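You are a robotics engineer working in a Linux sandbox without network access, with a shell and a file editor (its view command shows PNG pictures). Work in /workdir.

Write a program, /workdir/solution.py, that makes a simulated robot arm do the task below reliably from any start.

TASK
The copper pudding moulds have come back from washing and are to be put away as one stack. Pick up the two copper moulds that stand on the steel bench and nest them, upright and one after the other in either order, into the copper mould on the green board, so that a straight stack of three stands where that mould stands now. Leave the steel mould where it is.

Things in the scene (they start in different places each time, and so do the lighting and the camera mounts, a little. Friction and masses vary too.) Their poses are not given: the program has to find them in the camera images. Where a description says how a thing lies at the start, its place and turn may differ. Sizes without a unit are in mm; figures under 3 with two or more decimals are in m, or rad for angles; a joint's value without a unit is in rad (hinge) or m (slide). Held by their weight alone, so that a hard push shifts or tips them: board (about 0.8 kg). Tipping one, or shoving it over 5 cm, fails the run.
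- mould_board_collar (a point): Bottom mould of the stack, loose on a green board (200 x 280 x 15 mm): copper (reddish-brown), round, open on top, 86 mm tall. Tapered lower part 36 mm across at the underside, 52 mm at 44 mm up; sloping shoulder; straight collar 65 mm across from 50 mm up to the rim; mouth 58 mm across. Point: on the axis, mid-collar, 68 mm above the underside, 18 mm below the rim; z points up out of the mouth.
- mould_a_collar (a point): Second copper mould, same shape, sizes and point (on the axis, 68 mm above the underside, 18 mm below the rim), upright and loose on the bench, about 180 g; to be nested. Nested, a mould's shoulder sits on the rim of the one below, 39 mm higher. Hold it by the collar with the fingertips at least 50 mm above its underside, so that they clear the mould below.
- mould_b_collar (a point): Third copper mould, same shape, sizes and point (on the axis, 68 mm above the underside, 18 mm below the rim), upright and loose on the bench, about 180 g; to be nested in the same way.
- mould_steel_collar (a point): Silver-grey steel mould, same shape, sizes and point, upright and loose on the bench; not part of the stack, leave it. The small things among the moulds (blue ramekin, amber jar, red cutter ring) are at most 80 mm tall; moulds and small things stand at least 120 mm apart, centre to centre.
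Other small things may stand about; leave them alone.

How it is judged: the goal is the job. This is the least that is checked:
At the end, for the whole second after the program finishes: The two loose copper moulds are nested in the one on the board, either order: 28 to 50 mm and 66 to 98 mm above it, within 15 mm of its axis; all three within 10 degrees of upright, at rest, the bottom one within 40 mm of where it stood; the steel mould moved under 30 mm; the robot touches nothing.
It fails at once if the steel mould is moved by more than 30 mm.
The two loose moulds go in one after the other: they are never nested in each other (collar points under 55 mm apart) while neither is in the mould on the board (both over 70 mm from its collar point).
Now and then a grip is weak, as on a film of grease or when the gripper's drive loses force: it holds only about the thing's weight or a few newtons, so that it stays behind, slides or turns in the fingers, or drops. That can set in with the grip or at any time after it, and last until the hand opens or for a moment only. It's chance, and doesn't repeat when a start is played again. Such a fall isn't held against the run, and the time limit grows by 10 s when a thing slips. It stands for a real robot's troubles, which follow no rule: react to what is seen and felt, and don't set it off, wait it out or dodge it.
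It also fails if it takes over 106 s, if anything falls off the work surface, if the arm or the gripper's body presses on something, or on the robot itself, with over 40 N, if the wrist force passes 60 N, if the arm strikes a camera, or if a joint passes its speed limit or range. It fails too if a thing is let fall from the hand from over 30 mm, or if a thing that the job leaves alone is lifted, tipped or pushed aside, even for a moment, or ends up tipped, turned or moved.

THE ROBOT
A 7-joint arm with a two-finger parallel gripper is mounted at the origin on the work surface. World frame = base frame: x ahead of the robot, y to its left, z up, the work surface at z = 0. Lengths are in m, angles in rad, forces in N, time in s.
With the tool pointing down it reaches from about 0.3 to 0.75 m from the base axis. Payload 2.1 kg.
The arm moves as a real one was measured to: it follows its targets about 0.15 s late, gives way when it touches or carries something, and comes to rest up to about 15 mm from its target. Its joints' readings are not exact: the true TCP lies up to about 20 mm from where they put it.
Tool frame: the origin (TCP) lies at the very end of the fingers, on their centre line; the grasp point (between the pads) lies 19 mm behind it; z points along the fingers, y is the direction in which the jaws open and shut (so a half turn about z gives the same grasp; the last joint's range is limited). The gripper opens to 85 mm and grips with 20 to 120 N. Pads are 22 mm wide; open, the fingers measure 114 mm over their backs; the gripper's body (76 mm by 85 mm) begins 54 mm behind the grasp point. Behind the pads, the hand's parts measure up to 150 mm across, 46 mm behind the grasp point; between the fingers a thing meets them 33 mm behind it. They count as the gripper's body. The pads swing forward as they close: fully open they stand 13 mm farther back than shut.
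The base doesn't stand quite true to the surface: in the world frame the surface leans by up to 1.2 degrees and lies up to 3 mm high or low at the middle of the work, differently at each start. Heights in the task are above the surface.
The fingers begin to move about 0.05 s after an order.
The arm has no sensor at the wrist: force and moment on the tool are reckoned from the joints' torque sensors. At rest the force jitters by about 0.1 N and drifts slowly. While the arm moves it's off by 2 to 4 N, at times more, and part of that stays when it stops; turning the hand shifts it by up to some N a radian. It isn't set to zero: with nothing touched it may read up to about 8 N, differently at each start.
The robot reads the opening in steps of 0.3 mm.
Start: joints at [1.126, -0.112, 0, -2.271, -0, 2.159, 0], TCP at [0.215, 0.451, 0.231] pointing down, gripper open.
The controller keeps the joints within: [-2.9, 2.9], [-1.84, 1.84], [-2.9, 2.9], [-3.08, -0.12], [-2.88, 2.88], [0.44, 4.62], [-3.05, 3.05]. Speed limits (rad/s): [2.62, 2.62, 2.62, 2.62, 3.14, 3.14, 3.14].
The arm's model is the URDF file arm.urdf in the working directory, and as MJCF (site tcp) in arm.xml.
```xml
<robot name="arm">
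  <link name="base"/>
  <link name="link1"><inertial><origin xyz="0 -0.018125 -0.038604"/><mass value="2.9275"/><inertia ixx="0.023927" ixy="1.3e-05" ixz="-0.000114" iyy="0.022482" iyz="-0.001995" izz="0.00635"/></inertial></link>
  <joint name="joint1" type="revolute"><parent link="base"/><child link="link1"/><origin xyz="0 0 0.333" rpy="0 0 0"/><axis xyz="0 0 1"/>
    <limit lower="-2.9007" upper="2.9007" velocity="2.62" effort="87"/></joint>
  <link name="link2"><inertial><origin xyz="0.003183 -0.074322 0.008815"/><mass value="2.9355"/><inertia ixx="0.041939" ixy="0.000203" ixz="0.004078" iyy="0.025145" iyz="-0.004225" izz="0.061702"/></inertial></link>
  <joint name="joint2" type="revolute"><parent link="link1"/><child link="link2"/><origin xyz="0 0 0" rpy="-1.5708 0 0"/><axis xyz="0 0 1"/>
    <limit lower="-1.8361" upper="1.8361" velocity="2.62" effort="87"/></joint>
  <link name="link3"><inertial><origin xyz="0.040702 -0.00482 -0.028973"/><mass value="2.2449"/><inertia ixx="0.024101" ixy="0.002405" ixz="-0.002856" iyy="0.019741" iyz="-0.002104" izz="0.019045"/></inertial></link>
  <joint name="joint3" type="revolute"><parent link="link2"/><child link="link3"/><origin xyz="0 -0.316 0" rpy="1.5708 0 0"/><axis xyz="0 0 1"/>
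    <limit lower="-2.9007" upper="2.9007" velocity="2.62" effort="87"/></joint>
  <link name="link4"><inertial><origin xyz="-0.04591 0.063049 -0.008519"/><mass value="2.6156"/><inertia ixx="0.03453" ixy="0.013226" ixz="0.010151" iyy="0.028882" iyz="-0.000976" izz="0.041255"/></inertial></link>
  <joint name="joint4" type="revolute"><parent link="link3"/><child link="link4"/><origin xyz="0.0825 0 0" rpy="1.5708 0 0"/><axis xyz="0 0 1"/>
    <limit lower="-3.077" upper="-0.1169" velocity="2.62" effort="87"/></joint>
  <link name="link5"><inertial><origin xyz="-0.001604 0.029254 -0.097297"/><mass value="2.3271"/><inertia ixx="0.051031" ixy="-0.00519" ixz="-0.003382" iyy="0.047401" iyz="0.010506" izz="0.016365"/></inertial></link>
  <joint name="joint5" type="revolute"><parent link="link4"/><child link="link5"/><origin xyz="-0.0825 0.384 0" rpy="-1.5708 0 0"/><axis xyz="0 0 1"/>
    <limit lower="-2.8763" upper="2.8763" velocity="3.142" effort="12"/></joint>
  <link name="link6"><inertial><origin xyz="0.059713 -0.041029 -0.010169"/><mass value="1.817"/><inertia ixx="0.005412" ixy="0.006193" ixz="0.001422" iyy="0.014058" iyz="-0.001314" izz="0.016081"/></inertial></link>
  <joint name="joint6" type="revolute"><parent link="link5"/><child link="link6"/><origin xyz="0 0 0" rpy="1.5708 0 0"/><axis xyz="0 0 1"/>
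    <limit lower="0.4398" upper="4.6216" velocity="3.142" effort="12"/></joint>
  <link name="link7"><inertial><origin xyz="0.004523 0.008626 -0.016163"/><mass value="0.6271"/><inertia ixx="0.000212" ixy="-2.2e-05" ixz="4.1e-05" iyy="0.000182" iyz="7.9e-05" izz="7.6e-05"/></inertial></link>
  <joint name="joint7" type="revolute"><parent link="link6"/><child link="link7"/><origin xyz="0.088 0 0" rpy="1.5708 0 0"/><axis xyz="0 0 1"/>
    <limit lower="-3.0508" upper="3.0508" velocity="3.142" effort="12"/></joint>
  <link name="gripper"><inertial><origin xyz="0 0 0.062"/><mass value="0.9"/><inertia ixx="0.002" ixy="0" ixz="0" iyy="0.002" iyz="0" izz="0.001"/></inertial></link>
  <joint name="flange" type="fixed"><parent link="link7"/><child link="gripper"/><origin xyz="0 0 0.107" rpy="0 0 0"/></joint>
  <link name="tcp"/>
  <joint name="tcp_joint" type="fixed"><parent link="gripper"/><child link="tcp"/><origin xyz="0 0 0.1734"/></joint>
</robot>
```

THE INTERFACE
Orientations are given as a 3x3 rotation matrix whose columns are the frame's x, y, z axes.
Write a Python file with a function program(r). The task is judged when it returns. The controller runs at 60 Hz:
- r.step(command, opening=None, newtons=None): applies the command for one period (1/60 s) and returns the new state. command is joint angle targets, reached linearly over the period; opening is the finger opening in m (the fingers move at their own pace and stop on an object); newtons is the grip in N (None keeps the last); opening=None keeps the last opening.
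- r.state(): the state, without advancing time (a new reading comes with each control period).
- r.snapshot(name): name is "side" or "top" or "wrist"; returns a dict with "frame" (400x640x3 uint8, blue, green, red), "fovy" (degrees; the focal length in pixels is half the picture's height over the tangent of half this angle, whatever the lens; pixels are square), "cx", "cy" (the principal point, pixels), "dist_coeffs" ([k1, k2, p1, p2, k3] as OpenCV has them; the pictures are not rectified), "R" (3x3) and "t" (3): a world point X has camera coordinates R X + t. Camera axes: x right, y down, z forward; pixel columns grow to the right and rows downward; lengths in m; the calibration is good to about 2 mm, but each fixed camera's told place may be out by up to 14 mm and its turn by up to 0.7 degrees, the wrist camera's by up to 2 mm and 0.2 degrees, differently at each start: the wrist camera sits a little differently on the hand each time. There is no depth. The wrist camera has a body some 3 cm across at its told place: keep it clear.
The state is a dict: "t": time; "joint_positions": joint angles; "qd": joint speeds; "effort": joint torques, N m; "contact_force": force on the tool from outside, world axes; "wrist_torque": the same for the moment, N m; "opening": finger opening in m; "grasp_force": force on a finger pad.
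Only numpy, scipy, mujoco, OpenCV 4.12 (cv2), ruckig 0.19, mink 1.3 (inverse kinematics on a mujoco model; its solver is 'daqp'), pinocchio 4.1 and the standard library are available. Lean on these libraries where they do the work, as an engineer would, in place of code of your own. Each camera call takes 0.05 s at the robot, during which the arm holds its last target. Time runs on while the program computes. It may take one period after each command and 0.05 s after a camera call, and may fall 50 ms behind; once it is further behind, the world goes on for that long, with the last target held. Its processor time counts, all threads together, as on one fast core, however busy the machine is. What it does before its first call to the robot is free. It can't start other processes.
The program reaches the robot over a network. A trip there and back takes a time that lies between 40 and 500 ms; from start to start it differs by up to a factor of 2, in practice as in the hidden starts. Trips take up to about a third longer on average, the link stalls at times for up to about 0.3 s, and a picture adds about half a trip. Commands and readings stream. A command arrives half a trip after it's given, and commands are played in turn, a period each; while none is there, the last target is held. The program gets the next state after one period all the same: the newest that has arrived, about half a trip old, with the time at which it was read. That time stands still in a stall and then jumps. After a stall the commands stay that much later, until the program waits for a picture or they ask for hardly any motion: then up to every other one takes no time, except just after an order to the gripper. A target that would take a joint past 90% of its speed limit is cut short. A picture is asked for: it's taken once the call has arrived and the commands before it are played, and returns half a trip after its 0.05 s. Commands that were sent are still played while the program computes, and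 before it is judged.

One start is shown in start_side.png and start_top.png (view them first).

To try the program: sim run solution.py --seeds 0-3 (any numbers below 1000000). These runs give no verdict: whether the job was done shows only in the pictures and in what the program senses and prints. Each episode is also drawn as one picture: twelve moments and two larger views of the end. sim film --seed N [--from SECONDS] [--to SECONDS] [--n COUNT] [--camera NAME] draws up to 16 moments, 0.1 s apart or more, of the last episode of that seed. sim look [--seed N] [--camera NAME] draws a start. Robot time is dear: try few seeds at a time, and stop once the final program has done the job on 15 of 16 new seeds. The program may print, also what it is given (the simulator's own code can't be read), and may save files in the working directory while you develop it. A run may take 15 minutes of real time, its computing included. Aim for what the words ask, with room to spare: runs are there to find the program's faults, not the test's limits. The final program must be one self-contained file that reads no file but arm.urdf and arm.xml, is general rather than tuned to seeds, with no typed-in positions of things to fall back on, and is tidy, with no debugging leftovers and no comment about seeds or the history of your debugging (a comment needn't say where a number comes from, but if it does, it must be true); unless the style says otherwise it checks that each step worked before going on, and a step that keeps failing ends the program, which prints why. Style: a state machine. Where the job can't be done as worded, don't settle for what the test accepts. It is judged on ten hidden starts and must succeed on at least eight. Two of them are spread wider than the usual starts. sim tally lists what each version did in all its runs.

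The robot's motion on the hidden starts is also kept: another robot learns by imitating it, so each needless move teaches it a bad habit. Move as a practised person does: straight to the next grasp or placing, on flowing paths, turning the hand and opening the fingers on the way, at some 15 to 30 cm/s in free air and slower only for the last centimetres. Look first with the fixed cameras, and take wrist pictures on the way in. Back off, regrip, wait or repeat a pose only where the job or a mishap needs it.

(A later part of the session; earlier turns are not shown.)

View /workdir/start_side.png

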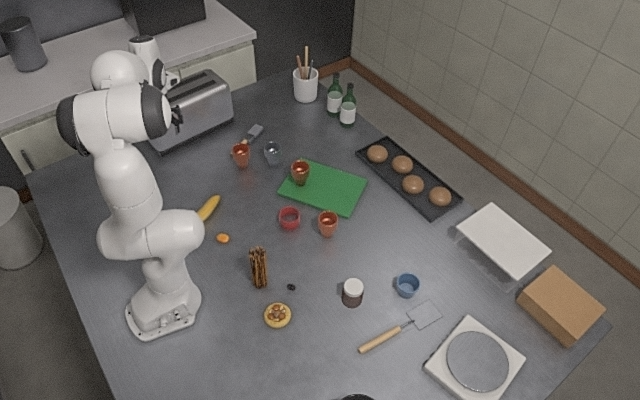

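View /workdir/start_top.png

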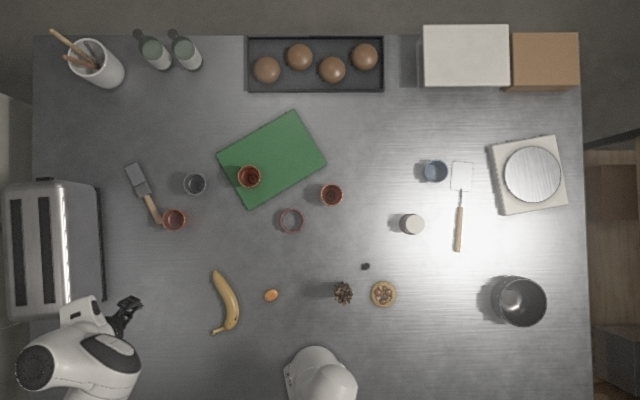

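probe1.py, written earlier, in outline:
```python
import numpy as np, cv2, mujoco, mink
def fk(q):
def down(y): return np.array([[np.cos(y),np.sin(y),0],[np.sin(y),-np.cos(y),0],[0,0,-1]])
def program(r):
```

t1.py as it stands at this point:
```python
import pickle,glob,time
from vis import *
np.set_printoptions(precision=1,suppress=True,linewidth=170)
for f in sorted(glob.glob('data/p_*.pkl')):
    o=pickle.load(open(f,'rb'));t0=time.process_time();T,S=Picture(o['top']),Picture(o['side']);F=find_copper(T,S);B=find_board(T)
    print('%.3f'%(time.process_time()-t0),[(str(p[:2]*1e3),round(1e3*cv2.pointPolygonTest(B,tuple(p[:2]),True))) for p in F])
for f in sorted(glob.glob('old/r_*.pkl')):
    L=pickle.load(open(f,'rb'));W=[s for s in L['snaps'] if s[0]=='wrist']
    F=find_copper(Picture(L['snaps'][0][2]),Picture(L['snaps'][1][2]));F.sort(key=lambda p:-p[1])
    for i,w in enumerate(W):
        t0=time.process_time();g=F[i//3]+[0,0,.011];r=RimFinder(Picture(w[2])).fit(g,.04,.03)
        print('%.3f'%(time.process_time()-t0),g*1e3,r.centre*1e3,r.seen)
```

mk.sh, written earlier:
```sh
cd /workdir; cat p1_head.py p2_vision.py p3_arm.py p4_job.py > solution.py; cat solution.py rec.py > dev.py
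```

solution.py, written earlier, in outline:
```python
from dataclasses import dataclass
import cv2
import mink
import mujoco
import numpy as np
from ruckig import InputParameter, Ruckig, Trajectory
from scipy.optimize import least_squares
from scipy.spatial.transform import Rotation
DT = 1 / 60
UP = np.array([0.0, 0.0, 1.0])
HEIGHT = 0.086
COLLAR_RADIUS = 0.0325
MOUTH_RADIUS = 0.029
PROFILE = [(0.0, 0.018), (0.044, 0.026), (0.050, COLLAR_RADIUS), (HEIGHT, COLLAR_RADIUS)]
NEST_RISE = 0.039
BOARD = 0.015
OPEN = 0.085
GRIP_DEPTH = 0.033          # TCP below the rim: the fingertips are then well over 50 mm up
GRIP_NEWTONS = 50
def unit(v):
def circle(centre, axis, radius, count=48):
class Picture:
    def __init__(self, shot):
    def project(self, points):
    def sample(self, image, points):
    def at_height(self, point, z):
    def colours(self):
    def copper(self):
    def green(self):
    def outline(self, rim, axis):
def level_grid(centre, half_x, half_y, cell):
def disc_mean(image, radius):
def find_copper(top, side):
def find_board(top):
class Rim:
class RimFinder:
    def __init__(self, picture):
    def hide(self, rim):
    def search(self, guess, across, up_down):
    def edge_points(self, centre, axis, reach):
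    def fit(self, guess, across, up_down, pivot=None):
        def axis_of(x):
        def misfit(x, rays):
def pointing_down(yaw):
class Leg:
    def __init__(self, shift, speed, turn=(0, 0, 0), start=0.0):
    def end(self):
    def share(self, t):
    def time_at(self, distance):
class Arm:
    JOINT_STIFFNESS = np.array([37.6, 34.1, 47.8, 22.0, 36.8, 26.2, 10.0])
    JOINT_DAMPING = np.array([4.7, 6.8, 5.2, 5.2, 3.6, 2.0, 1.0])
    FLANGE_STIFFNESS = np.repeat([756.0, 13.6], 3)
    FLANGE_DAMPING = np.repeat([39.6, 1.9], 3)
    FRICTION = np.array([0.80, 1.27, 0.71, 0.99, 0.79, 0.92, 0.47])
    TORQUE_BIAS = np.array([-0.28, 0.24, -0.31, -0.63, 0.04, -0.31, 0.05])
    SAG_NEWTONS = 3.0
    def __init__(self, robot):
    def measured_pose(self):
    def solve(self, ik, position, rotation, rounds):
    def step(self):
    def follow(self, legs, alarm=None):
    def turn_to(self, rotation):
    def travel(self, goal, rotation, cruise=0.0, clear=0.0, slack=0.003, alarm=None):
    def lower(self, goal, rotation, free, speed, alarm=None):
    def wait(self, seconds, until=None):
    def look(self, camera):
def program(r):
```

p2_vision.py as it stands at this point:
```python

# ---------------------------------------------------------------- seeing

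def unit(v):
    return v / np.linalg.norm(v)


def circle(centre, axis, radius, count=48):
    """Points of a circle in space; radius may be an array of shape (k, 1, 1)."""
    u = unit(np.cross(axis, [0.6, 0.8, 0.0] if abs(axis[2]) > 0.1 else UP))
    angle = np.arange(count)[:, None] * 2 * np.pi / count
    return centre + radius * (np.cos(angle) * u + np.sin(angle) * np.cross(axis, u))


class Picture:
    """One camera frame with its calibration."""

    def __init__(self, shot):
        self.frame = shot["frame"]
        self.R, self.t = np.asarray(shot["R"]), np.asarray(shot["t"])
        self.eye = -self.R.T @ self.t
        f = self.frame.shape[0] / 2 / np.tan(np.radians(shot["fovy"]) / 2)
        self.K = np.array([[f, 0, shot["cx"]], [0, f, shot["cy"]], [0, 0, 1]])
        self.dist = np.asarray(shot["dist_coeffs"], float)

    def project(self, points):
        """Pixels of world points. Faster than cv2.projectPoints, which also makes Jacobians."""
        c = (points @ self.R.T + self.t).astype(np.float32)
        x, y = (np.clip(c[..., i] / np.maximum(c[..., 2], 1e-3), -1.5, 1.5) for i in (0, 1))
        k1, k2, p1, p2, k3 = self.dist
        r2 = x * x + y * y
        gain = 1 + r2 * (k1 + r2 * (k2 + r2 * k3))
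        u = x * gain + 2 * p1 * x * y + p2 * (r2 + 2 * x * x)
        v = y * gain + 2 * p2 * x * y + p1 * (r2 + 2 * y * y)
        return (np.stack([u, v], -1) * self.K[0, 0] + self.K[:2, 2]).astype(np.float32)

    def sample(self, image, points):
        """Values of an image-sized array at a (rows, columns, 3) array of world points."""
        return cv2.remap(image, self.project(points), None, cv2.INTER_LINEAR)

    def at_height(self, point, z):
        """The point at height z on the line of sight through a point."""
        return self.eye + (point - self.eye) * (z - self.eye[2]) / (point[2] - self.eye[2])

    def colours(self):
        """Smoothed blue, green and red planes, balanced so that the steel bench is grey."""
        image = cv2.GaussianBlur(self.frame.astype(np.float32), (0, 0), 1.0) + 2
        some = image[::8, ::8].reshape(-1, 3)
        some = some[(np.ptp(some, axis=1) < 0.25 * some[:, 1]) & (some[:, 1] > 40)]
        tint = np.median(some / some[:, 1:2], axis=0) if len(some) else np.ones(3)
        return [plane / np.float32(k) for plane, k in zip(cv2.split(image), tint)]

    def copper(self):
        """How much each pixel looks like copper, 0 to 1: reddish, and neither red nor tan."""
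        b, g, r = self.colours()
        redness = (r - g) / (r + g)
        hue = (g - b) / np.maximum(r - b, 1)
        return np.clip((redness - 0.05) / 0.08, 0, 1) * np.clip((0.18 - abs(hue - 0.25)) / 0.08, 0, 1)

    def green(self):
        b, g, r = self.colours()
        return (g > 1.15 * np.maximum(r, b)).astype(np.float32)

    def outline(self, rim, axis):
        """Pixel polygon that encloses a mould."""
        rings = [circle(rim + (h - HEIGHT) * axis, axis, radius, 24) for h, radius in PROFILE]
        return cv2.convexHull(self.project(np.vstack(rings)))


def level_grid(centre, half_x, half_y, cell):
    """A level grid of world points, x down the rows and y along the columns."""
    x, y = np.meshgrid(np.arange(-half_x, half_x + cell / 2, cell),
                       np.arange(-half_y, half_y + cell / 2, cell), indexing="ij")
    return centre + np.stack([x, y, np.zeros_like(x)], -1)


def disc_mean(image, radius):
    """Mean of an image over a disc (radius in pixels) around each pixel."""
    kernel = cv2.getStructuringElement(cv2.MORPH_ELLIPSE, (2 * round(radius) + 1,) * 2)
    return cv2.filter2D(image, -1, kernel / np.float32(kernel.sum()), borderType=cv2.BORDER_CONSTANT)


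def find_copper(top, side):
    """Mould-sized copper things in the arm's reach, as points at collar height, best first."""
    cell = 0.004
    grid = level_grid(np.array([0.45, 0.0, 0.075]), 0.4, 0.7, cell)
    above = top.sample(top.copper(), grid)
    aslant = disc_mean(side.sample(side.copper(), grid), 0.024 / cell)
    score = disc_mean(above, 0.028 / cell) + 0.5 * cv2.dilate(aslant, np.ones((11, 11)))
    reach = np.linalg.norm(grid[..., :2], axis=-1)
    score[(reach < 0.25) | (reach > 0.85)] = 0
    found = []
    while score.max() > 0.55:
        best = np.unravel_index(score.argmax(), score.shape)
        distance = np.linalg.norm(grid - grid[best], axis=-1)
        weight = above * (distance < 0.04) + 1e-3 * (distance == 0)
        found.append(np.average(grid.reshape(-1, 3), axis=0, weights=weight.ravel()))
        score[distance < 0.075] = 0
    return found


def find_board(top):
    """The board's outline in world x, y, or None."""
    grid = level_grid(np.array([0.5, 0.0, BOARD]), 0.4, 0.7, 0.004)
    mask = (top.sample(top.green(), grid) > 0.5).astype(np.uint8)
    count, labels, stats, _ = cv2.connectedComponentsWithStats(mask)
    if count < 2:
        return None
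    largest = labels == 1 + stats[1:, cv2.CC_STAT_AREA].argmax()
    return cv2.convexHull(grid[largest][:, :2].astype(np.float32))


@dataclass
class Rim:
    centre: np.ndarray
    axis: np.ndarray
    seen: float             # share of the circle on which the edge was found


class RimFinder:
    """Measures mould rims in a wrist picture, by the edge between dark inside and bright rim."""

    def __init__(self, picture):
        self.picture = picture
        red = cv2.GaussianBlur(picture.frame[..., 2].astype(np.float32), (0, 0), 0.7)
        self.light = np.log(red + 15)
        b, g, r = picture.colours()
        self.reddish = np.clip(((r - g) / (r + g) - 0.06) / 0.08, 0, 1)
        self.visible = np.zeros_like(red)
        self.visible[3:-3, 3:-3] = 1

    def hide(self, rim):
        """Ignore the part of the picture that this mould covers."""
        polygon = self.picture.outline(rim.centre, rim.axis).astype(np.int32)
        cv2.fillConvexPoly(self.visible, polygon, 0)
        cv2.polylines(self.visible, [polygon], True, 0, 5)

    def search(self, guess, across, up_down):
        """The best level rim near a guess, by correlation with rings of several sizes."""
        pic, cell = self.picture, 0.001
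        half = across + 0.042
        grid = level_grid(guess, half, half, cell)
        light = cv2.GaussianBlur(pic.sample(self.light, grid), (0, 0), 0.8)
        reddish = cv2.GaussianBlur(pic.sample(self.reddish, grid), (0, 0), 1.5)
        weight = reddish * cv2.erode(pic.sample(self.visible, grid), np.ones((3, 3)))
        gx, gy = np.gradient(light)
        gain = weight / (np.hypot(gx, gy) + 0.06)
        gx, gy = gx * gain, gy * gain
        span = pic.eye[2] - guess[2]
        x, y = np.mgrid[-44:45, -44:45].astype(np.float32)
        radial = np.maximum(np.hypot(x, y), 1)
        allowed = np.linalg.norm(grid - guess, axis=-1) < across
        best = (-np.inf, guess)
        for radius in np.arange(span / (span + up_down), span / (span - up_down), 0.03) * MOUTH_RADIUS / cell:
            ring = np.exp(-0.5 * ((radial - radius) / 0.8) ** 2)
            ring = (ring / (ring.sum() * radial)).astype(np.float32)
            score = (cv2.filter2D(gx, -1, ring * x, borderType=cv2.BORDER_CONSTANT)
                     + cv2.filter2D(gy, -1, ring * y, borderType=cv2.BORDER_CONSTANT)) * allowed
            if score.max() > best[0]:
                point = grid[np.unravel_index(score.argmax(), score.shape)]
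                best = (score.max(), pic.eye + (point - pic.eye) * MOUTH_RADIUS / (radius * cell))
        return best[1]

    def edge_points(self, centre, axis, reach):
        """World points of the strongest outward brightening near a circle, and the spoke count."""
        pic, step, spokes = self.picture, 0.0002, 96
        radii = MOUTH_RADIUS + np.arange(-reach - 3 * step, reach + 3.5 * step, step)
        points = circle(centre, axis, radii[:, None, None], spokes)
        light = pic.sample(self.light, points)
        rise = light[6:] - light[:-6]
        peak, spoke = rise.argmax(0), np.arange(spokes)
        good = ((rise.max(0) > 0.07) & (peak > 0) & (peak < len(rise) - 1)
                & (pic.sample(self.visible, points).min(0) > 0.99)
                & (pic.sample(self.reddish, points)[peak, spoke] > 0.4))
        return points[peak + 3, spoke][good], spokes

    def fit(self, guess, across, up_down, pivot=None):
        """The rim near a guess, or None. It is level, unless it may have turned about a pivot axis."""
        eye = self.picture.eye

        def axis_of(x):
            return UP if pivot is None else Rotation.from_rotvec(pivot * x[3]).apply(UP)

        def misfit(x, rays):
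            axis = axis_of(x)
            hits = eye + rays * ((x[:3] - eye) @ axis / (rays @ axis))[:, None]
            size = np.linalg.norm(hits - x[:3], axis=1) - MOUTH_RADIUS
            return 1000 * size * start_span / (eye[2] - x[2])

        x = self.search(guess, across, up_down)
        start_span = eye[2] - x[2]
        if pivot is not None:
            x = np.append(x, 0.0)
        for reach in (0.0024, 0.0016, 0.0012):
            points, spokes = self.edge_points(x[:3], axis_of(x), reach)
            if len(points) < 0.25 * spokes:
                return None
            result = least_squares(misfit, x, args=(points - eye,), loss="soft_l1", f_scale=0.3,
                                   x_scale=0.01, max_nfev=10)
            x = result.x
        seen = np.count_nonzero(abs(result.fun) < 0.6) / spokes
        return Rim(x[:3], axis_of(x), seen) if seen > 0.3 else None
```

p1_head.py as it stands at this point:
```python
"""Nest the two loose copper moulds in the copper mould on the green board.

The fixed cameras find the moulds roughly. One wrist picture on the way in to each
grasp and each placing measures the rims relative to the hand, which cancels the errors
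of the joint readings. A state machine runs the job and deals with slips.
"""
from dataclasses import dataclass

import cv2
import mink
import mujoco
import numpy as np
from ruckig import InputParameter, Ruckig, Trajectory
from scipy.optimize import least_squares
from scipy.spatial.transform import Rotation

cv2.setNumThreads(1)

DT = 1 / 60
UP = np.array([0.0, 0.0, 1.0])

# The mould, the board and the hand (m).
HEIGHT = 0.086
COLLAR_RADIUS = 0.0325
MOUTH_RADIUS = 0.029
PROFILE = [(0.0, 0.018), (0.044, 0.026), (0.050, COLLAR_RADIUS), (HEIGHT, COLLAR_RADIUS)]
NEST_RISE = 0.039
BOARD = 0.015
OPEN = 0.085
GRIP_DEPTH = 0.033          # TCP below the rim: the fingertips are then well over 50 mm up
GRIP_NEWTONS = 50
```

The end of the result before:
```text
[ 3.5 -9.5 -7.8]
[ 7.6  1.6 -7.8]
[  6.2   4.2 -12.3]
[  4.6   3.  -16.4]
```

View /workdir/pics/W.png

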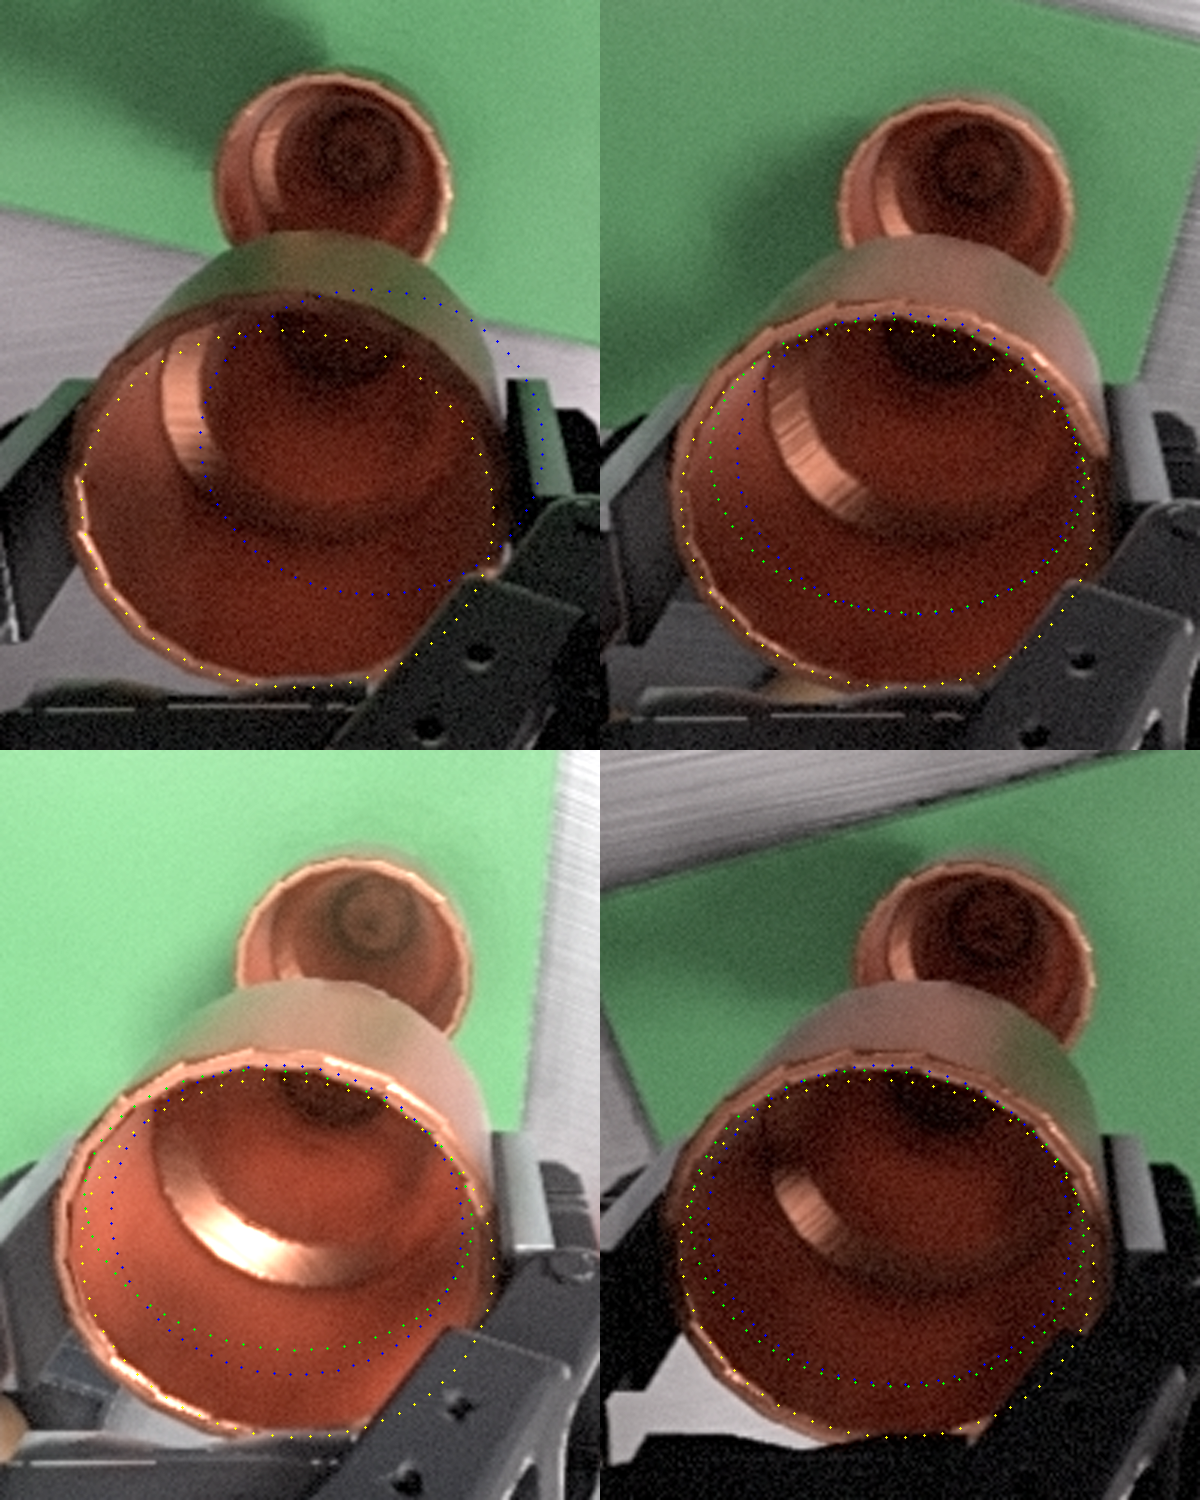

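```bash
cd /workdir; cat > t3.py <<'E'
import pickle,glob,time,sys
from solution import *
ims=[]
for f in sorted(glob.glob('data/r_*.pkl')):
    L=pickle.load(open(f,'rb'));W=[s for s in L['snaps'] if s[0]=='wrist']
    pic=Picture(W[1][2]);b,g,r=pic.colours();red=(r-g)/(r+g+20)
    l=np.log(cv2.GaussianBlur(pic.frame.astype(np.float32),(0,0),1.0)+15)
    e=np.sqrt((np.gradient(l,axis=0)**2+np.gradient(l,axis=1)**2).sum(-1))
    er=np.hypot(*np.gradient(red))
    ims.append(np.vstack([cv2.resize(np.clip(a,0,255).astype(np.uint8)[130:370,170:370],None,fx=2,fy=2) for a in (red*400+100,e*1500,er*5000)]))
cv2.imwrite('pics/W.png',np.hstack(ims))
E
python t3.py
```

View /workdir/pics/W.png

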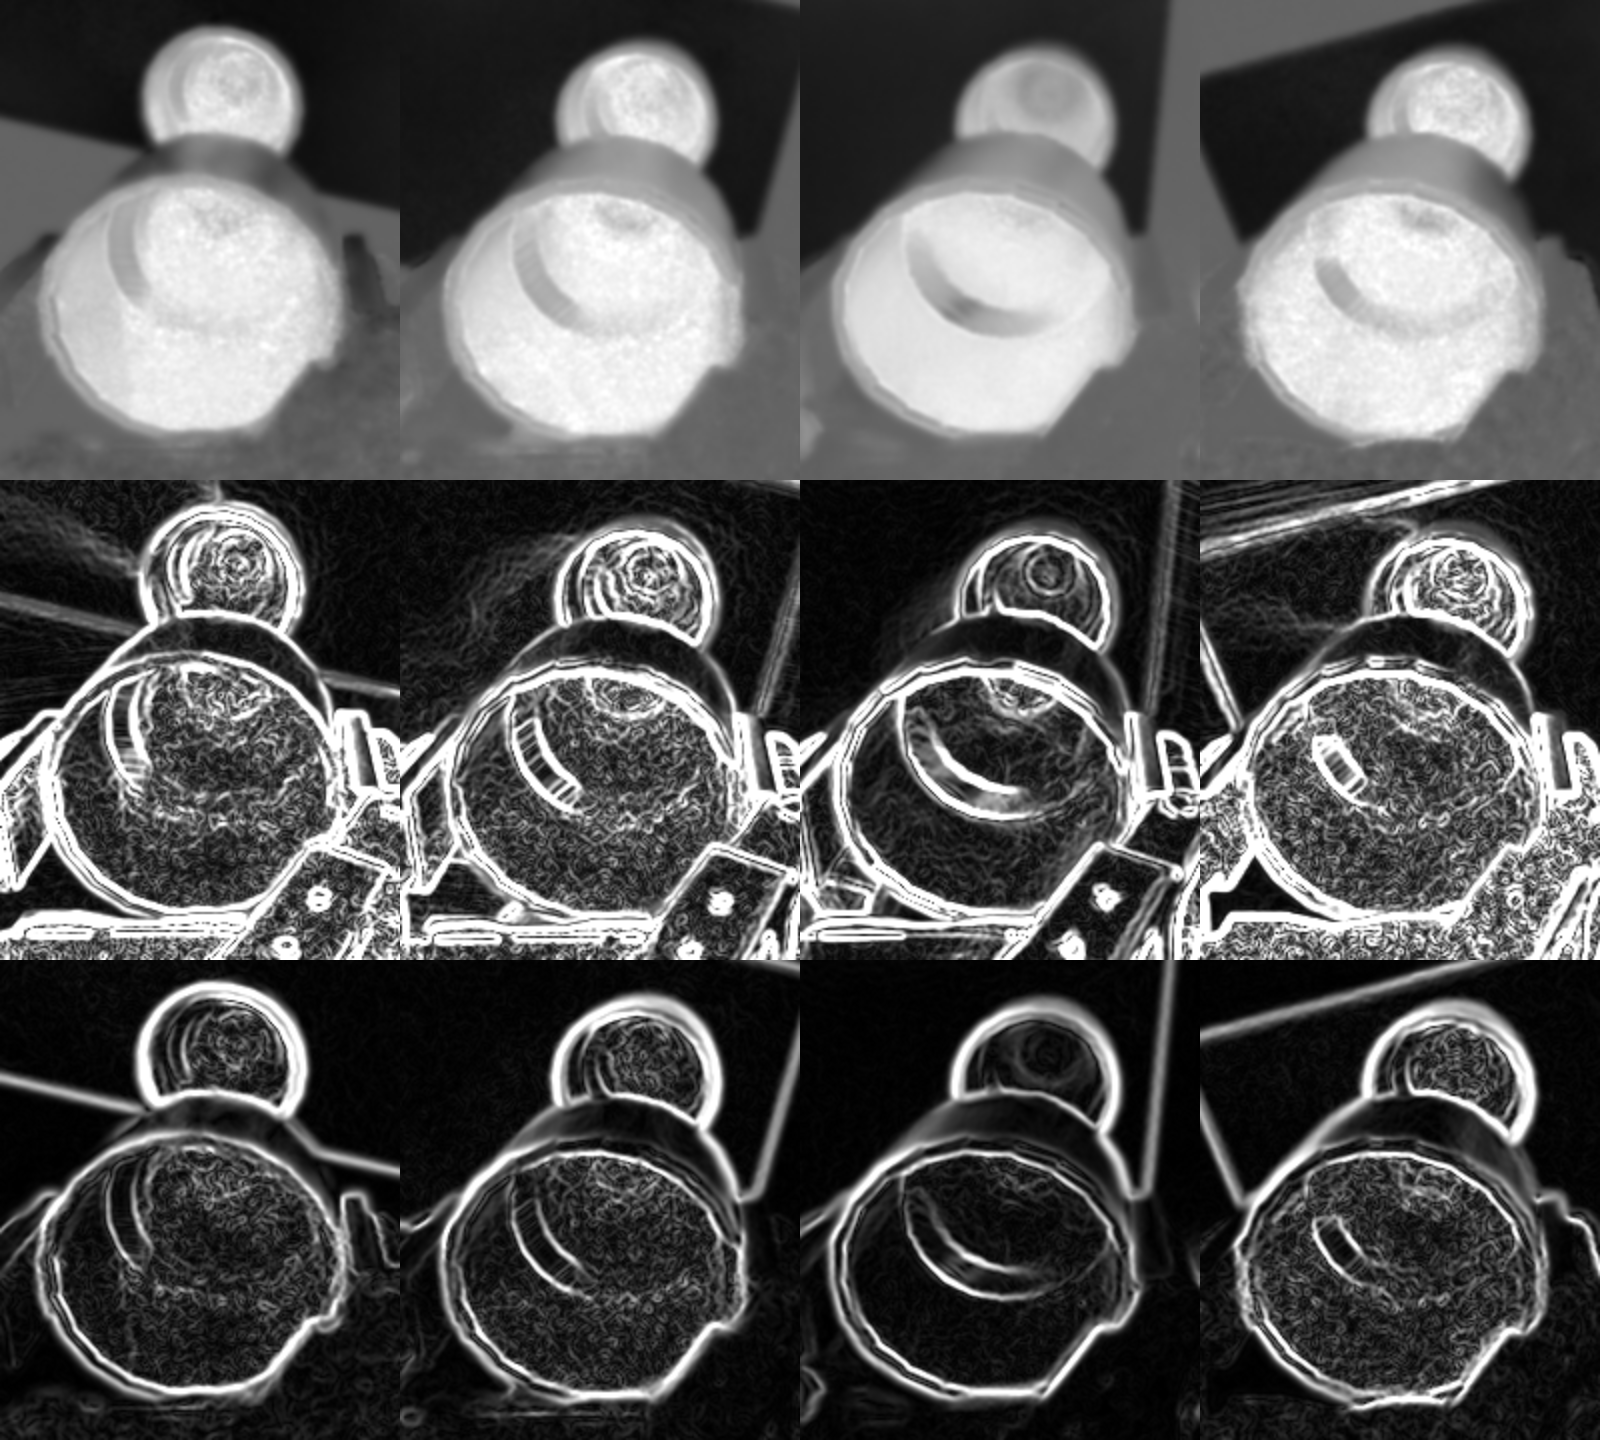

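```bash
cd /workdir; python - <<'E'
s=open('p2_vision.py').read()
i=s.index('class RimFinder:')
s=s[:i]+'''class RimFinder:
    """Measures moulds in a wrist picture. Inside they are dark and deep red, and the rim is paler."""

    def __init__(self, picture):
        self.picture = picture
        self.light = np.log(cv2.GaussianBlur(picture.frame[..., 2].astype(np.float32), (0, 0), 0.7) + 15)
        _, g, r = picture.colours()
        self.redness = (r - g) / (r + g + 20)
        self.reddish = np.clip((self.redness - 0.05) / 0.07, 0, 1)
        self.visible = np.zeros_like(r)
        self.visible[3:-3, 3:-3] = 1

    def hide(self, rim):
        """Ignore the part of the picture that this mould covers."""
        polygon = self.picture.outline(rim.centre, rim.axis).astype(np.int32)
        cv2.fillConvexPoly(self.visible, polygon, 0)
        cv2.polylines(self.visible, [polygon], True, 0, 3)

    def search(self, guess, across, up_down):
        """The best level rim near a guess, by correlation with rings of several sizes."""
        pic, cell = self.picture, 0.001
        grid = level_grid(guess, across + 0.042, across + 0.042, cell)
        reddish = cv2.GaussianBlur(pic.sample(self.reddish, grid), (0, 0), 1.5)
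        weight = reddish * cv2.erode(pic.sample(self.visible, grid), np.ones((3, 3)))
        gx, gy = np.gradient(cv2.GaussianBlur(pic.sample(self.light, grid), (0, 0), 0.8))
        gain = weight / (np.hypot(gx, gy) + 0.06)
        x, y = np.mgrid[-42:43, -42:43].astype(np.float32)
        radial = np.maximum(np.hypot(x, y), 1)
        allowed = np.linalg.norm(grid - guess, axis=-1) < across
        span = pic.eye[2] - guess[2]
        best = (-np.inf, guess)
        for scale in np.arange(span / (span + up_down), span / (span - up_down), 0.03):
            ring = np.exp(-0.5 * ((radial - scale * MOUTH_RADIUS / cell) / 0.8) ** 2)
            ring = (ring / (ring.sum() * radial)).astype(np.float32)
            score = allowed * sum(cv2.filter2D(g * gain, -1, ring * k, borderType=cv2.BORDER_CONSTANT)
                                  for g, k in ((gx, x), (gy, y)))
            if score.max() > best[0]:
                point = grid[np.unravel_index(score.argmax(), score.shape)]
                best = (score.max(), pic.eye + (point - pic.eye) / scale)
        return best[1]

    def edge_points(self, centre, reach, spokes):
        """Points of the strongest outward brightening near a level circle."""
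        pic, step = self.picture, 0.0002
        radii = MOUTH_RADIUS + np.arange(-reach - 3 * step, reach + 3.5 * step, step)
        points = circle(centre, UP, radii[:, None, None], spokes)
        light = pic.sample(self.light, points)
        rise = light[6:] - light[:-6]
        peak, spoke = rise.argmax(0), np.arange(spokes)
        good = ((rise.max(0) > 0.06) & (peak > 0) & (peak < len(rise) - 1)
                & (pic.sample(self.visible, points).min(0) > 0.99)
                & (pic.sample(self.reddish, points)[peak, spoke] > 0.4))
        return points[peak + 3, spoke][good]

    def standing(self, guess, across, up_down):
        """The rim of an upright mould near a guess, or None."""
        pic, spokes = self.picture, 96

        def misfit(centre, points):
            scale = (centre[2] - pic.eye[2]) / (points[0, 2] - pic.eye[2])
            hits = pic.eye + (points - pic.eye) * scale
            return 1000 * (np.linalg.norm(hits - centre, axis=1) - MOUTH_RADIUS) / scale

        centre = self.search(guess, across, up_down)
        for reach in (0.0024, 0.0016, 0.0012):
            points = self.edge_points(centre, reach, spokes)
            if len(points) < 0.25 * spokes:
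                return None
            fit = least_squares(misfit, centre, args=(points,), loss="soft_l1", f_scale=0.3, max_nfev=10)
            centre = fit.x
        seen = np.count_nonzero(abs(fit.fun) < 0.6) / spokes
        return Rim(centre, UP, seen) if seen > 0.3 else None

    def held(self, position, rotation):
        """The mould between the fingers, which may have slid or turned about the jaws' axis."""
        pic = self.picture
        to_eye = rotation.T @ (pic.eye - position)
        all_round = np.arange(32) * 2 * np.pi / 32
        near_side = np.arctan2(to_eye[1], to_eye[0]) + np.linspace(-0.8, 0.8, 16)
        cues = cv2.merge([self.redness, 0.3 * self.light])

        def contrast(poses, angles, below_rim, radius, gap):
            """Change of the cues outwards across a circle of the mould, for each pose."""
            x, y, z, tilt = poses.T[:, :, None]
            values = []
            for r in (radius - gap, radius + gap):
                u, v = r * np.cos(angles), r * np.sin(angles)
                local = np.stack([x + u * np.cos(tilt) + below_rim * np.sin(tilt), y + v,
                                  z - u * np.sin(tilt) + below_rim * np.cos(tilt)], -1)
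                values.append(pic.sample(cues, position + local @ rotation.T))
            return values[1] - values[0]

        def score(poses, gap):
            mouth = contrast(poses, all_round, 0.001, MOUTH_RADIUS, gap)
            lip = contrast(poses, all_round, 0.001, COLLAR_RADIUS - 0.0005, gap)
            shoulder = contrast(poses, near_side, HEIGHT - PROFILE[2][0], COLLAR_RADIUS, gap)
            edges = (0.5 * mouth[..., 1] - mouth[..., 0], -lip[..., 0], np.linalg.norm(shoulder, axis=-1))
            return sum(w * np.tanh(edge / 0.1).mean(1) for w, edge in zip((0.45, 0.35, 0.2), edges))

        def lattice(*axes):
            return np.stack(np.meshgrid(*axes), -1).reshape(-1, 4)

        # A pose is the rim's centre in the tool frame and the tilt. The mould turns about the pads.
        poses = lattice(np.linspace(-0.006, 0.006, 7), [0.0], np.linspace(-0.039, -0.009, 11), np.linspace(-0.4, 0.4, 9))
        poses[:, 0] += (poses[:, 2] + 0.015) * np.sin(poses[:, 3])
        starts = poses[np.argsort(-score(poses, 0.002))[:4]]
        steps = lattice(*[[-1, 0, 1]] * 4) * [0.001, 0.001, 0.0015, 0.04]
        steps[:, 0] += steps[:, 2] * to_eye[0] / (to_eye[2] + GRIP_DEPTH)
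        for size, gap in ((1, 0.0015), (1, 0.0012), (1, 0.001), (0.5, 0.0008), (0.5, 0.0008), (0.25, 0.0008)):
            poses = starts[:, None] + size * steps
            scores = score(poses.reshape(-1, 4), gap).reshape(len(starts), -1)
            starts = poses[np.arange(len(starts)), scores.argmax(1)]
        *centre, tilt = starts[scores.max(1).argmax()]
        return Rim(position + rotation @ centre, -rotation @ [np.sin(tilt), 0, np.cos(tilt)], scores.max())

'''
open('p2_vision.py','w').write(s)
E
sh mk.sh; cat > t2.py <<'E'
import pickle,glob,time,sys
from solution import *
from probe1 import fk
np.set_printoptions(precision=1,suppress=True,linewidth=170)
ims=[]
def draw(im,pic,c,a,col,r=MOUTH_RADIUS):
    for u in pic.project(circle(c,a,r,64)): cv2.circle(im,tuple(np.round((u+.5-[170,120])*2-.5).astype(int)),1,col,-1)
for f in sys.argv[1:]:
  L=pickle.load(open(f,'rb'))
  for w in L['snaps']:
    if w[0]!='wrist' or not .05<w[3]['opening']<.07: continue
    pic=Picture(w[2]);P,R=fk(w[3]['joint_positions']);t0=time.process_time();F=RimFinder(pic)
    im=cv2.resize(pic.frame[120:370,170:370],None,fx=2,fy=2,interpolation=cv2.INTER_CUBIC);im=cv2.convertScaleAbs(im,alpha=1.5)
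    h=F.held(P,R);t1=time.process_time()-t0;draw(im,pic,h.centre,h.axis,(0,255,0));draw(im,pic,h.centre-.036*h.axis,h.axis,(255,255,0),.0325)
    F.hide(h);t=F.standing(P-UP*.088-R[:,0]*.01,.04,.03)
    print('%.3f'%t1,R.T@(h.centre-P)*1e3,np.degrees(R.T@h.axis)[0].round(1),round(h.seen,2),t and (t.centre*1e3,round(t.seen,2)))
    if t: draw(im,pic,t.centre,UP,(255,0,0))
    ims.append(im)
ims=ims[:15];ims+=[ims[0]*0]*(-len(ims)%5)
cv2.imwrite('pics/W.png',np.vstack([np.hstack(ims[i:i+5]) for i in range(0,len(ims),5)]))
E
python t2.py data/r_*
```

View /workdir/pics/W.png

```text
0.055 [ -1.2   1.  -30.7] -4.6 0.64 (array([574.9, -82.8, 108.1]), np.float64(0.48))
0.050 [ -0.3   0.7 -30.7] -3.4 0.71 (array([617.4, 124.1,  92.4]), np.float64(0.38))
0.050 [ -1.2   2.3 -32.6] -1.7 0.7 (array([628.7, 240.8, 103.6]), np.float64(0.39))
0.050 [ -0.5   0.7 -31.9] -2.3 0.69 (array([478.2, -88.7, 102.8]), np.float64(0.42))
```

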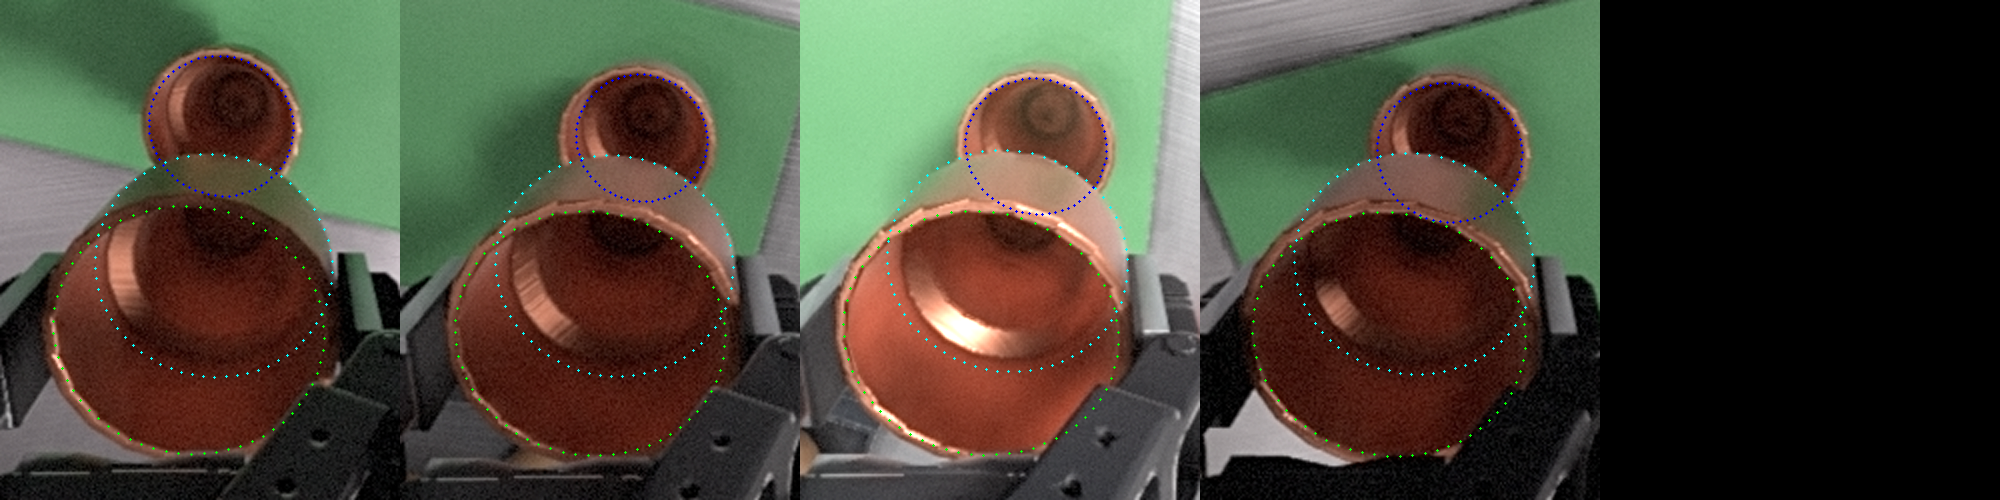

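```bash
cd /workdir; python - <<'E'
s=open('p2_vision.py').read()
i=s.index('@dataclass')
s=s[:i]+'''@dataclass
class Rim:
    centre: np.ndarray
    axis: np.ndarray
    quality: float          # how well the picture's edges match, 0 to 1


def lattice(*axes):
    return np.stack(np.meshgrid(*axes), -1).reshape(-1, len(axes))


def climb(score, starts, steps):
    """Pattern search from several starts, on ever finer edges; the best pose and its score."""
    for size, gap in ((1, 0.0015), (1, 0.0012), (1, 0.001), (0.5, 0.0008), (0.5, 0.0008), (0.25, 0.0008)):
        poses = starts[:, None] + size * steps
        scores = score(poses.reshape(-1, starts.shape[1]), gap).reshape(len(starts), -1)
        starts = poses[np.arange(len(starts)), scores.argmax(1)]
    return starts[scores.max(1).argmax()], scores.max()


class RimFinder:
    """Measures moulds in a wrist picture.

    Going outwards across a rim, the redness falls twice: from the dark inside to the
    paler lip, and from the lip to whatever lies behind it.
    """

    def __init__(self, picture):
        self.picture = picture
        _, g, r = picture.colours()
        self.redness = (r - g) / (r + g + 20)
        self.light = 0.15 * np.log(r + 15)
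        self.visible = np.zeros_like(r)
        self.visible[3:-3, 3:-3] = 1

    def hide(self, rim):
        """Ignore the part of the picture that this mould covers."""
        polygon = self.picture.outline(rim.centre, rim.axis).astype(np.int32)
        cv2.fillConvexPoly(self.visible, polygon, 0)
        cv2.polylines(self.visible, [polygon], True, 0, 3)

    def contrast(self, centres, spokes, radius, gap):
        """Fall of redness and rise of light outwards across circles, one row per circle."""
        inner, outer = (self.picture.project(centres[:, None] + r * spokes) for r in (radius - gap, radius + gap))
        red, light, visible = ([cv2.remap(image, pixels, None, cv2.INTER_LINEAR) for pixels in (inner, outer)]
                               for image in (self.redness, self.light, self.visible))
        seen = np.minimum(*visible)
        return seen * (red[0] - red[1]), seen * (light[1] - light[0])

    def rim_score(self, centres, spokes, gap):
        mouth = sum(self.contrast(centres, spokes, MOUTH_RADIUS, gap))
        lip, _ = self.contrast(centres, spokes, LIP_RADIUS, gap)
        return (np.tanh(mouth / 0.1) + np.tanh(lip / 0.1)).mean(1) / 2

    def search(self, guess, across, up_down):
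        """The likeliest level rims near a guess, by correlation with rings of several sizes."""
        pic, cell = self.picture, 0.0012
        grid = level_grid(guess, across + 0.045, across + 0.045, cell)
        weight = np.clip(cv2.dilate(pic.sample(self.redness, grid), np.ones((5, 5))) / 0.1, 0, 1)
        weight *= cv2.erode(pic.sample(self.visible, grid), np.ones((3, 3)))
        gx, gy = np.gradient(pic.sample(self.light - self.redness, grid))
        gain = weight / (np.hypot(gx, gy) + 0.04)
        x, y = np.mgrid[-35:36, -35:36].astype(np.float32)
        radial = np.maximum(np.hypot(x, y), 1)
        allowed = np.linalg.norm(grid - guess, axis=-1) < across
        span = pic.eye[2] - guess[2]
        found = []
        for scale in np.arange(span / (span + up_down), span / (span - up_down), 0.035):
            ring = sum(np.exp(-(radial - scale * r / cell) ** 2) for r in (MOUTH_RADIUS, LIP_RADIUS))
            ring = (ring / (ring.sum() * radial)).astype(np.float32)
            score = allowed * sum(cv2.filter2D(g * gain, -1, ring * k, borderType=cv2.BORDER_CONSTANT)
                                  for g, k in ((gx, x), (gy, y)))
            point = grid[np.unravel_index(score.argmax(), score.shape)]
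            found.append((score.max(), pic.eye + (point - pic.eye) / scale))
        found.sort(key=lambda item: -item[0])
        return np.array([point for _, point in found[:5]])

    def standing(self, guess, across, up_down):
        """The rim of an upright mould near a guess, or None."""
        spokes = circle(np.zeros(3), UP, 1.0, 96)
        starts = self.search(guess, across, up_down)
        sight = starts[0] - self.picture.eye
        steps = lattice(*[[-1, 0, 1]] * 3) @ [[0.0006, 0, 0], [0, 0.0006, 0], 0.014 * sight]
        centre, quality = climb(lambda centres, gap: self.rim_score(centres, spokes, gap), starts, steps)
        return Rim(centre, UP, quality) if quality > 0.2 else None

    def held(self, position, rotation):
        """The mould between the fingers, which may have slid or turned about the jaws' axis, or None."""
        to_eye = rotation.T @ (self.picture.eye - position)
        all_round = np.arange(32) * 2 * np.pi / 32
        near_side = np.arctan2(to_eye[1], to_eye[0]) + np.linspace(-0.8, 0.8, 16)

        def frames(poses):
            """Rim centre, the mould's x axis and its downward axis; a pose is x, y, z, tilt in the tool frame."""
            c, s = np.cos(poses[:, 3:]), np.sin(poses[:, 3:])
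            x, z = rotation[:, 0], rotation[:, 2]
            return position + poses[:, :3] @ rotation.T, c * x - s * z, s * x + c * z

        def score(poses, gap):
            centres, ahead, down = frames(poses)
            rim, near = (np.cos(a)[:, None] * ahead[:, None] + np.sin(a)[:, None] * rotation[:, 1]
                         for a in (all_round, near_side))
            shoulder = np.hypot(*self.contrast(centres + COLLAR_HEIGHT * down, near, SHOULDER_RADIUS, gap))
            return 0.8 * self.rim_score(centres, rim, gap) + 0.2 * np.tanh(shoulder / 0.07).mean(1)

        poses = lattice(np.linspace(-0.006, 0.006, 7), [0.0], np.linspace(-0.039, -0.006, 12), np.linspace(-0.4, 0.4, 9))
        poses[:, 0] += (poses[:, 2] + 0.015) * np.sin(poses[:, 3])
        steps = lattice(*[[-1, 0, 1]] * 4) * [0.001, 0.001, 0.0015, 0.04]
        steps[:, :2] += steps[:, 2:3] * to_eye[:2] / (to_eye[2] + GRIP_DEPTH)
        pose, quality = climb(score, poses[np.argsort(-score(poses, 0.002))[:4]], steps)
        centres, _, down = frames(pose[None])
        return Rim(centres[0], -down[0], quality) if quality > 0.3 else None

'''
open('p2_vision.py','w').write(s)
s=open('p1_head.py').read()
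s=s.replace("MOUTH_RADIUS = 0.029\n","""COLLAR_HEIGHT = 0.036
MOUTH_RADIUS = 0.029
LIP_RADIUS = 0.032          # the rim's outer edge and the collar's lower edge, as pictures show them
SHOULDER_RADIUS = 0.0313
""")
open('p1_head.py','w').write(s)
E
sh mk.sh; sed -i 's/\.seen/.quality/g' t2.py; python t2.py data/r_*; cat > t1.py <<'E'
import pickle,glob,time
from solution import *
np.set_printoptions(precision=1,suppress=True,linewidth=170)
for f in sorted(glob.glob('old/r_1475*.pkl')):
    L=pickle.load(open(f,'rb'));W=[s for s in L['snaps'] if s[0]=='wrist']
    F=find_copper(Picture(L['snaps'][0][2]),Picture(L['snaps'][1][2]));F.sort(key=lambda p:-p[1])
    for i,w in enumerate(W):
        if i%3==1: continue
        t0=time.process_time();g=F[i//3]+[0,0,.011];pic=Picture(w[2]);R=RimFinder(pic);r=R.standing(g,.06,.03);t1=time.process_time()-t0
        v=int(pic.project(r.centre)[1]);R.visible[v+5:]=0;h=R.standing(g,.06,.03)
        print('%.3f'%t1,r.centre*1e3,round(r.quality,2),'half',h and ((h.centre-r.centre)*1e3,round(h.quality,2)), 'none:',R.standing(g+[-.05,.12,0],.04,.03))
E
python t1.py
```

View /workdir/pics/W.png

```text
0.050 [ -1.7   0.7 -30.7] -3.4 0.64 (array([574.2, -82.4, 110.4]), np.float32(0.54))
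0.038 [ -0.5   0.7 -30.4] -1.7 0.69 (array([612.6, 123.8, 117.8]), np.float32(0.48))
0.035 [ -1.6   2.  -32.6] -0.0 0.7 (array([626.8, 240.8, 111.1]), np.float32(0.42))
0.036 [ -1.5  -0.1 -33. ] -0.6 0.69 (array([475.8, -88. , 113.9]), np.float32(0.44))
0.062 [592.9 356.1 103.7] 0.64 half (array([-0.1,  0.1, -0. ]), np.float32(0.32)) none: None
0.081 [591.8 356.6 102.8] 0.7 half (array([ 0.2, -0. , -1.1]), np.float32(0.34)) none: None
0.062 [611.6 125.3 116.7] 0.82 half (array([ 0.3, -0.4, -2. ]), np.float32(0.41)) none: None
0.068 [610.5 126.4 115.7] 0.83 half (array([ 0.7, -0.7, -3.2]), np.float32(0.41)) none: None
0.079 [ 508.7 -314.9   94.7] 0.64 half (array([ 0.3, -0.5, -2.9]), np.float32(0.33)) none: None
0.099 [ 508.7 -313.5   94.1] 0.69 half (array([ 0.1, -0.5, -2.6]), np.float32(0.35)) none: None
0.080 [476.3 -87.1 108. ] 0.8 half (array([-0.3,  0.1,  0.9]), np.float32(0.39)) none: None
0.098 [476.1 -86.  106.7] 0.86 half (array([ 0.3, -0.4, -2.1]), np.float32(0.43)) none: None
0.086 [ 360.5 -262.6   87.2] 0.65 half (array([-0.1, -1. , -3.6]), np.float32(0.33)) none: None
0.096 [ 360.4 -261.1   87.1] 0.68 half (array([-0. , -0.4, -0.9]), np.float32(0.34)) none: None
0.084 [ 610.7 -370.8   89.7] 0.64 half (array([ 0.3, -1.3, -4.6]), np.float32(0.32)) none: None
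0.104 [ 610.2 -369.5   89.6] 0.69 half (array([ 0.1, -0.1, -0.1]), np.float32(0.34)) none: None
0.076 [626.  242.8 110.7] 0.79 half (array([ 0.2, -0.3, -1.2]), np.float32(0.4)) none: None
0.076 [624.6 243.4 110.2] 0.81 half (array([ 0.4, -0.2, -1.4]), np.float32(0.42)) none: None
0.061 [453.5  87.5  94.5] 0.61 half (array([ 0.5, -0.4, -1.8]), np.float32(0.31)) none: None
0.066 [452.2  88.7  94.4] 0.66 half (array([-0.2,  0. ,  0.4]), np.float32(0.33)) none: None
0.062 [ 503.6 -385.1   96.9] 0.59 half (array([ 0.2, -0.6, -2.5]), np.float32(0.3)) none: None
0.072 [ 503.3 -383.9   96.7] 0.64 half (array([ 0.2, -0.1, -1.5]), np.float32(0.32)) none: None
```

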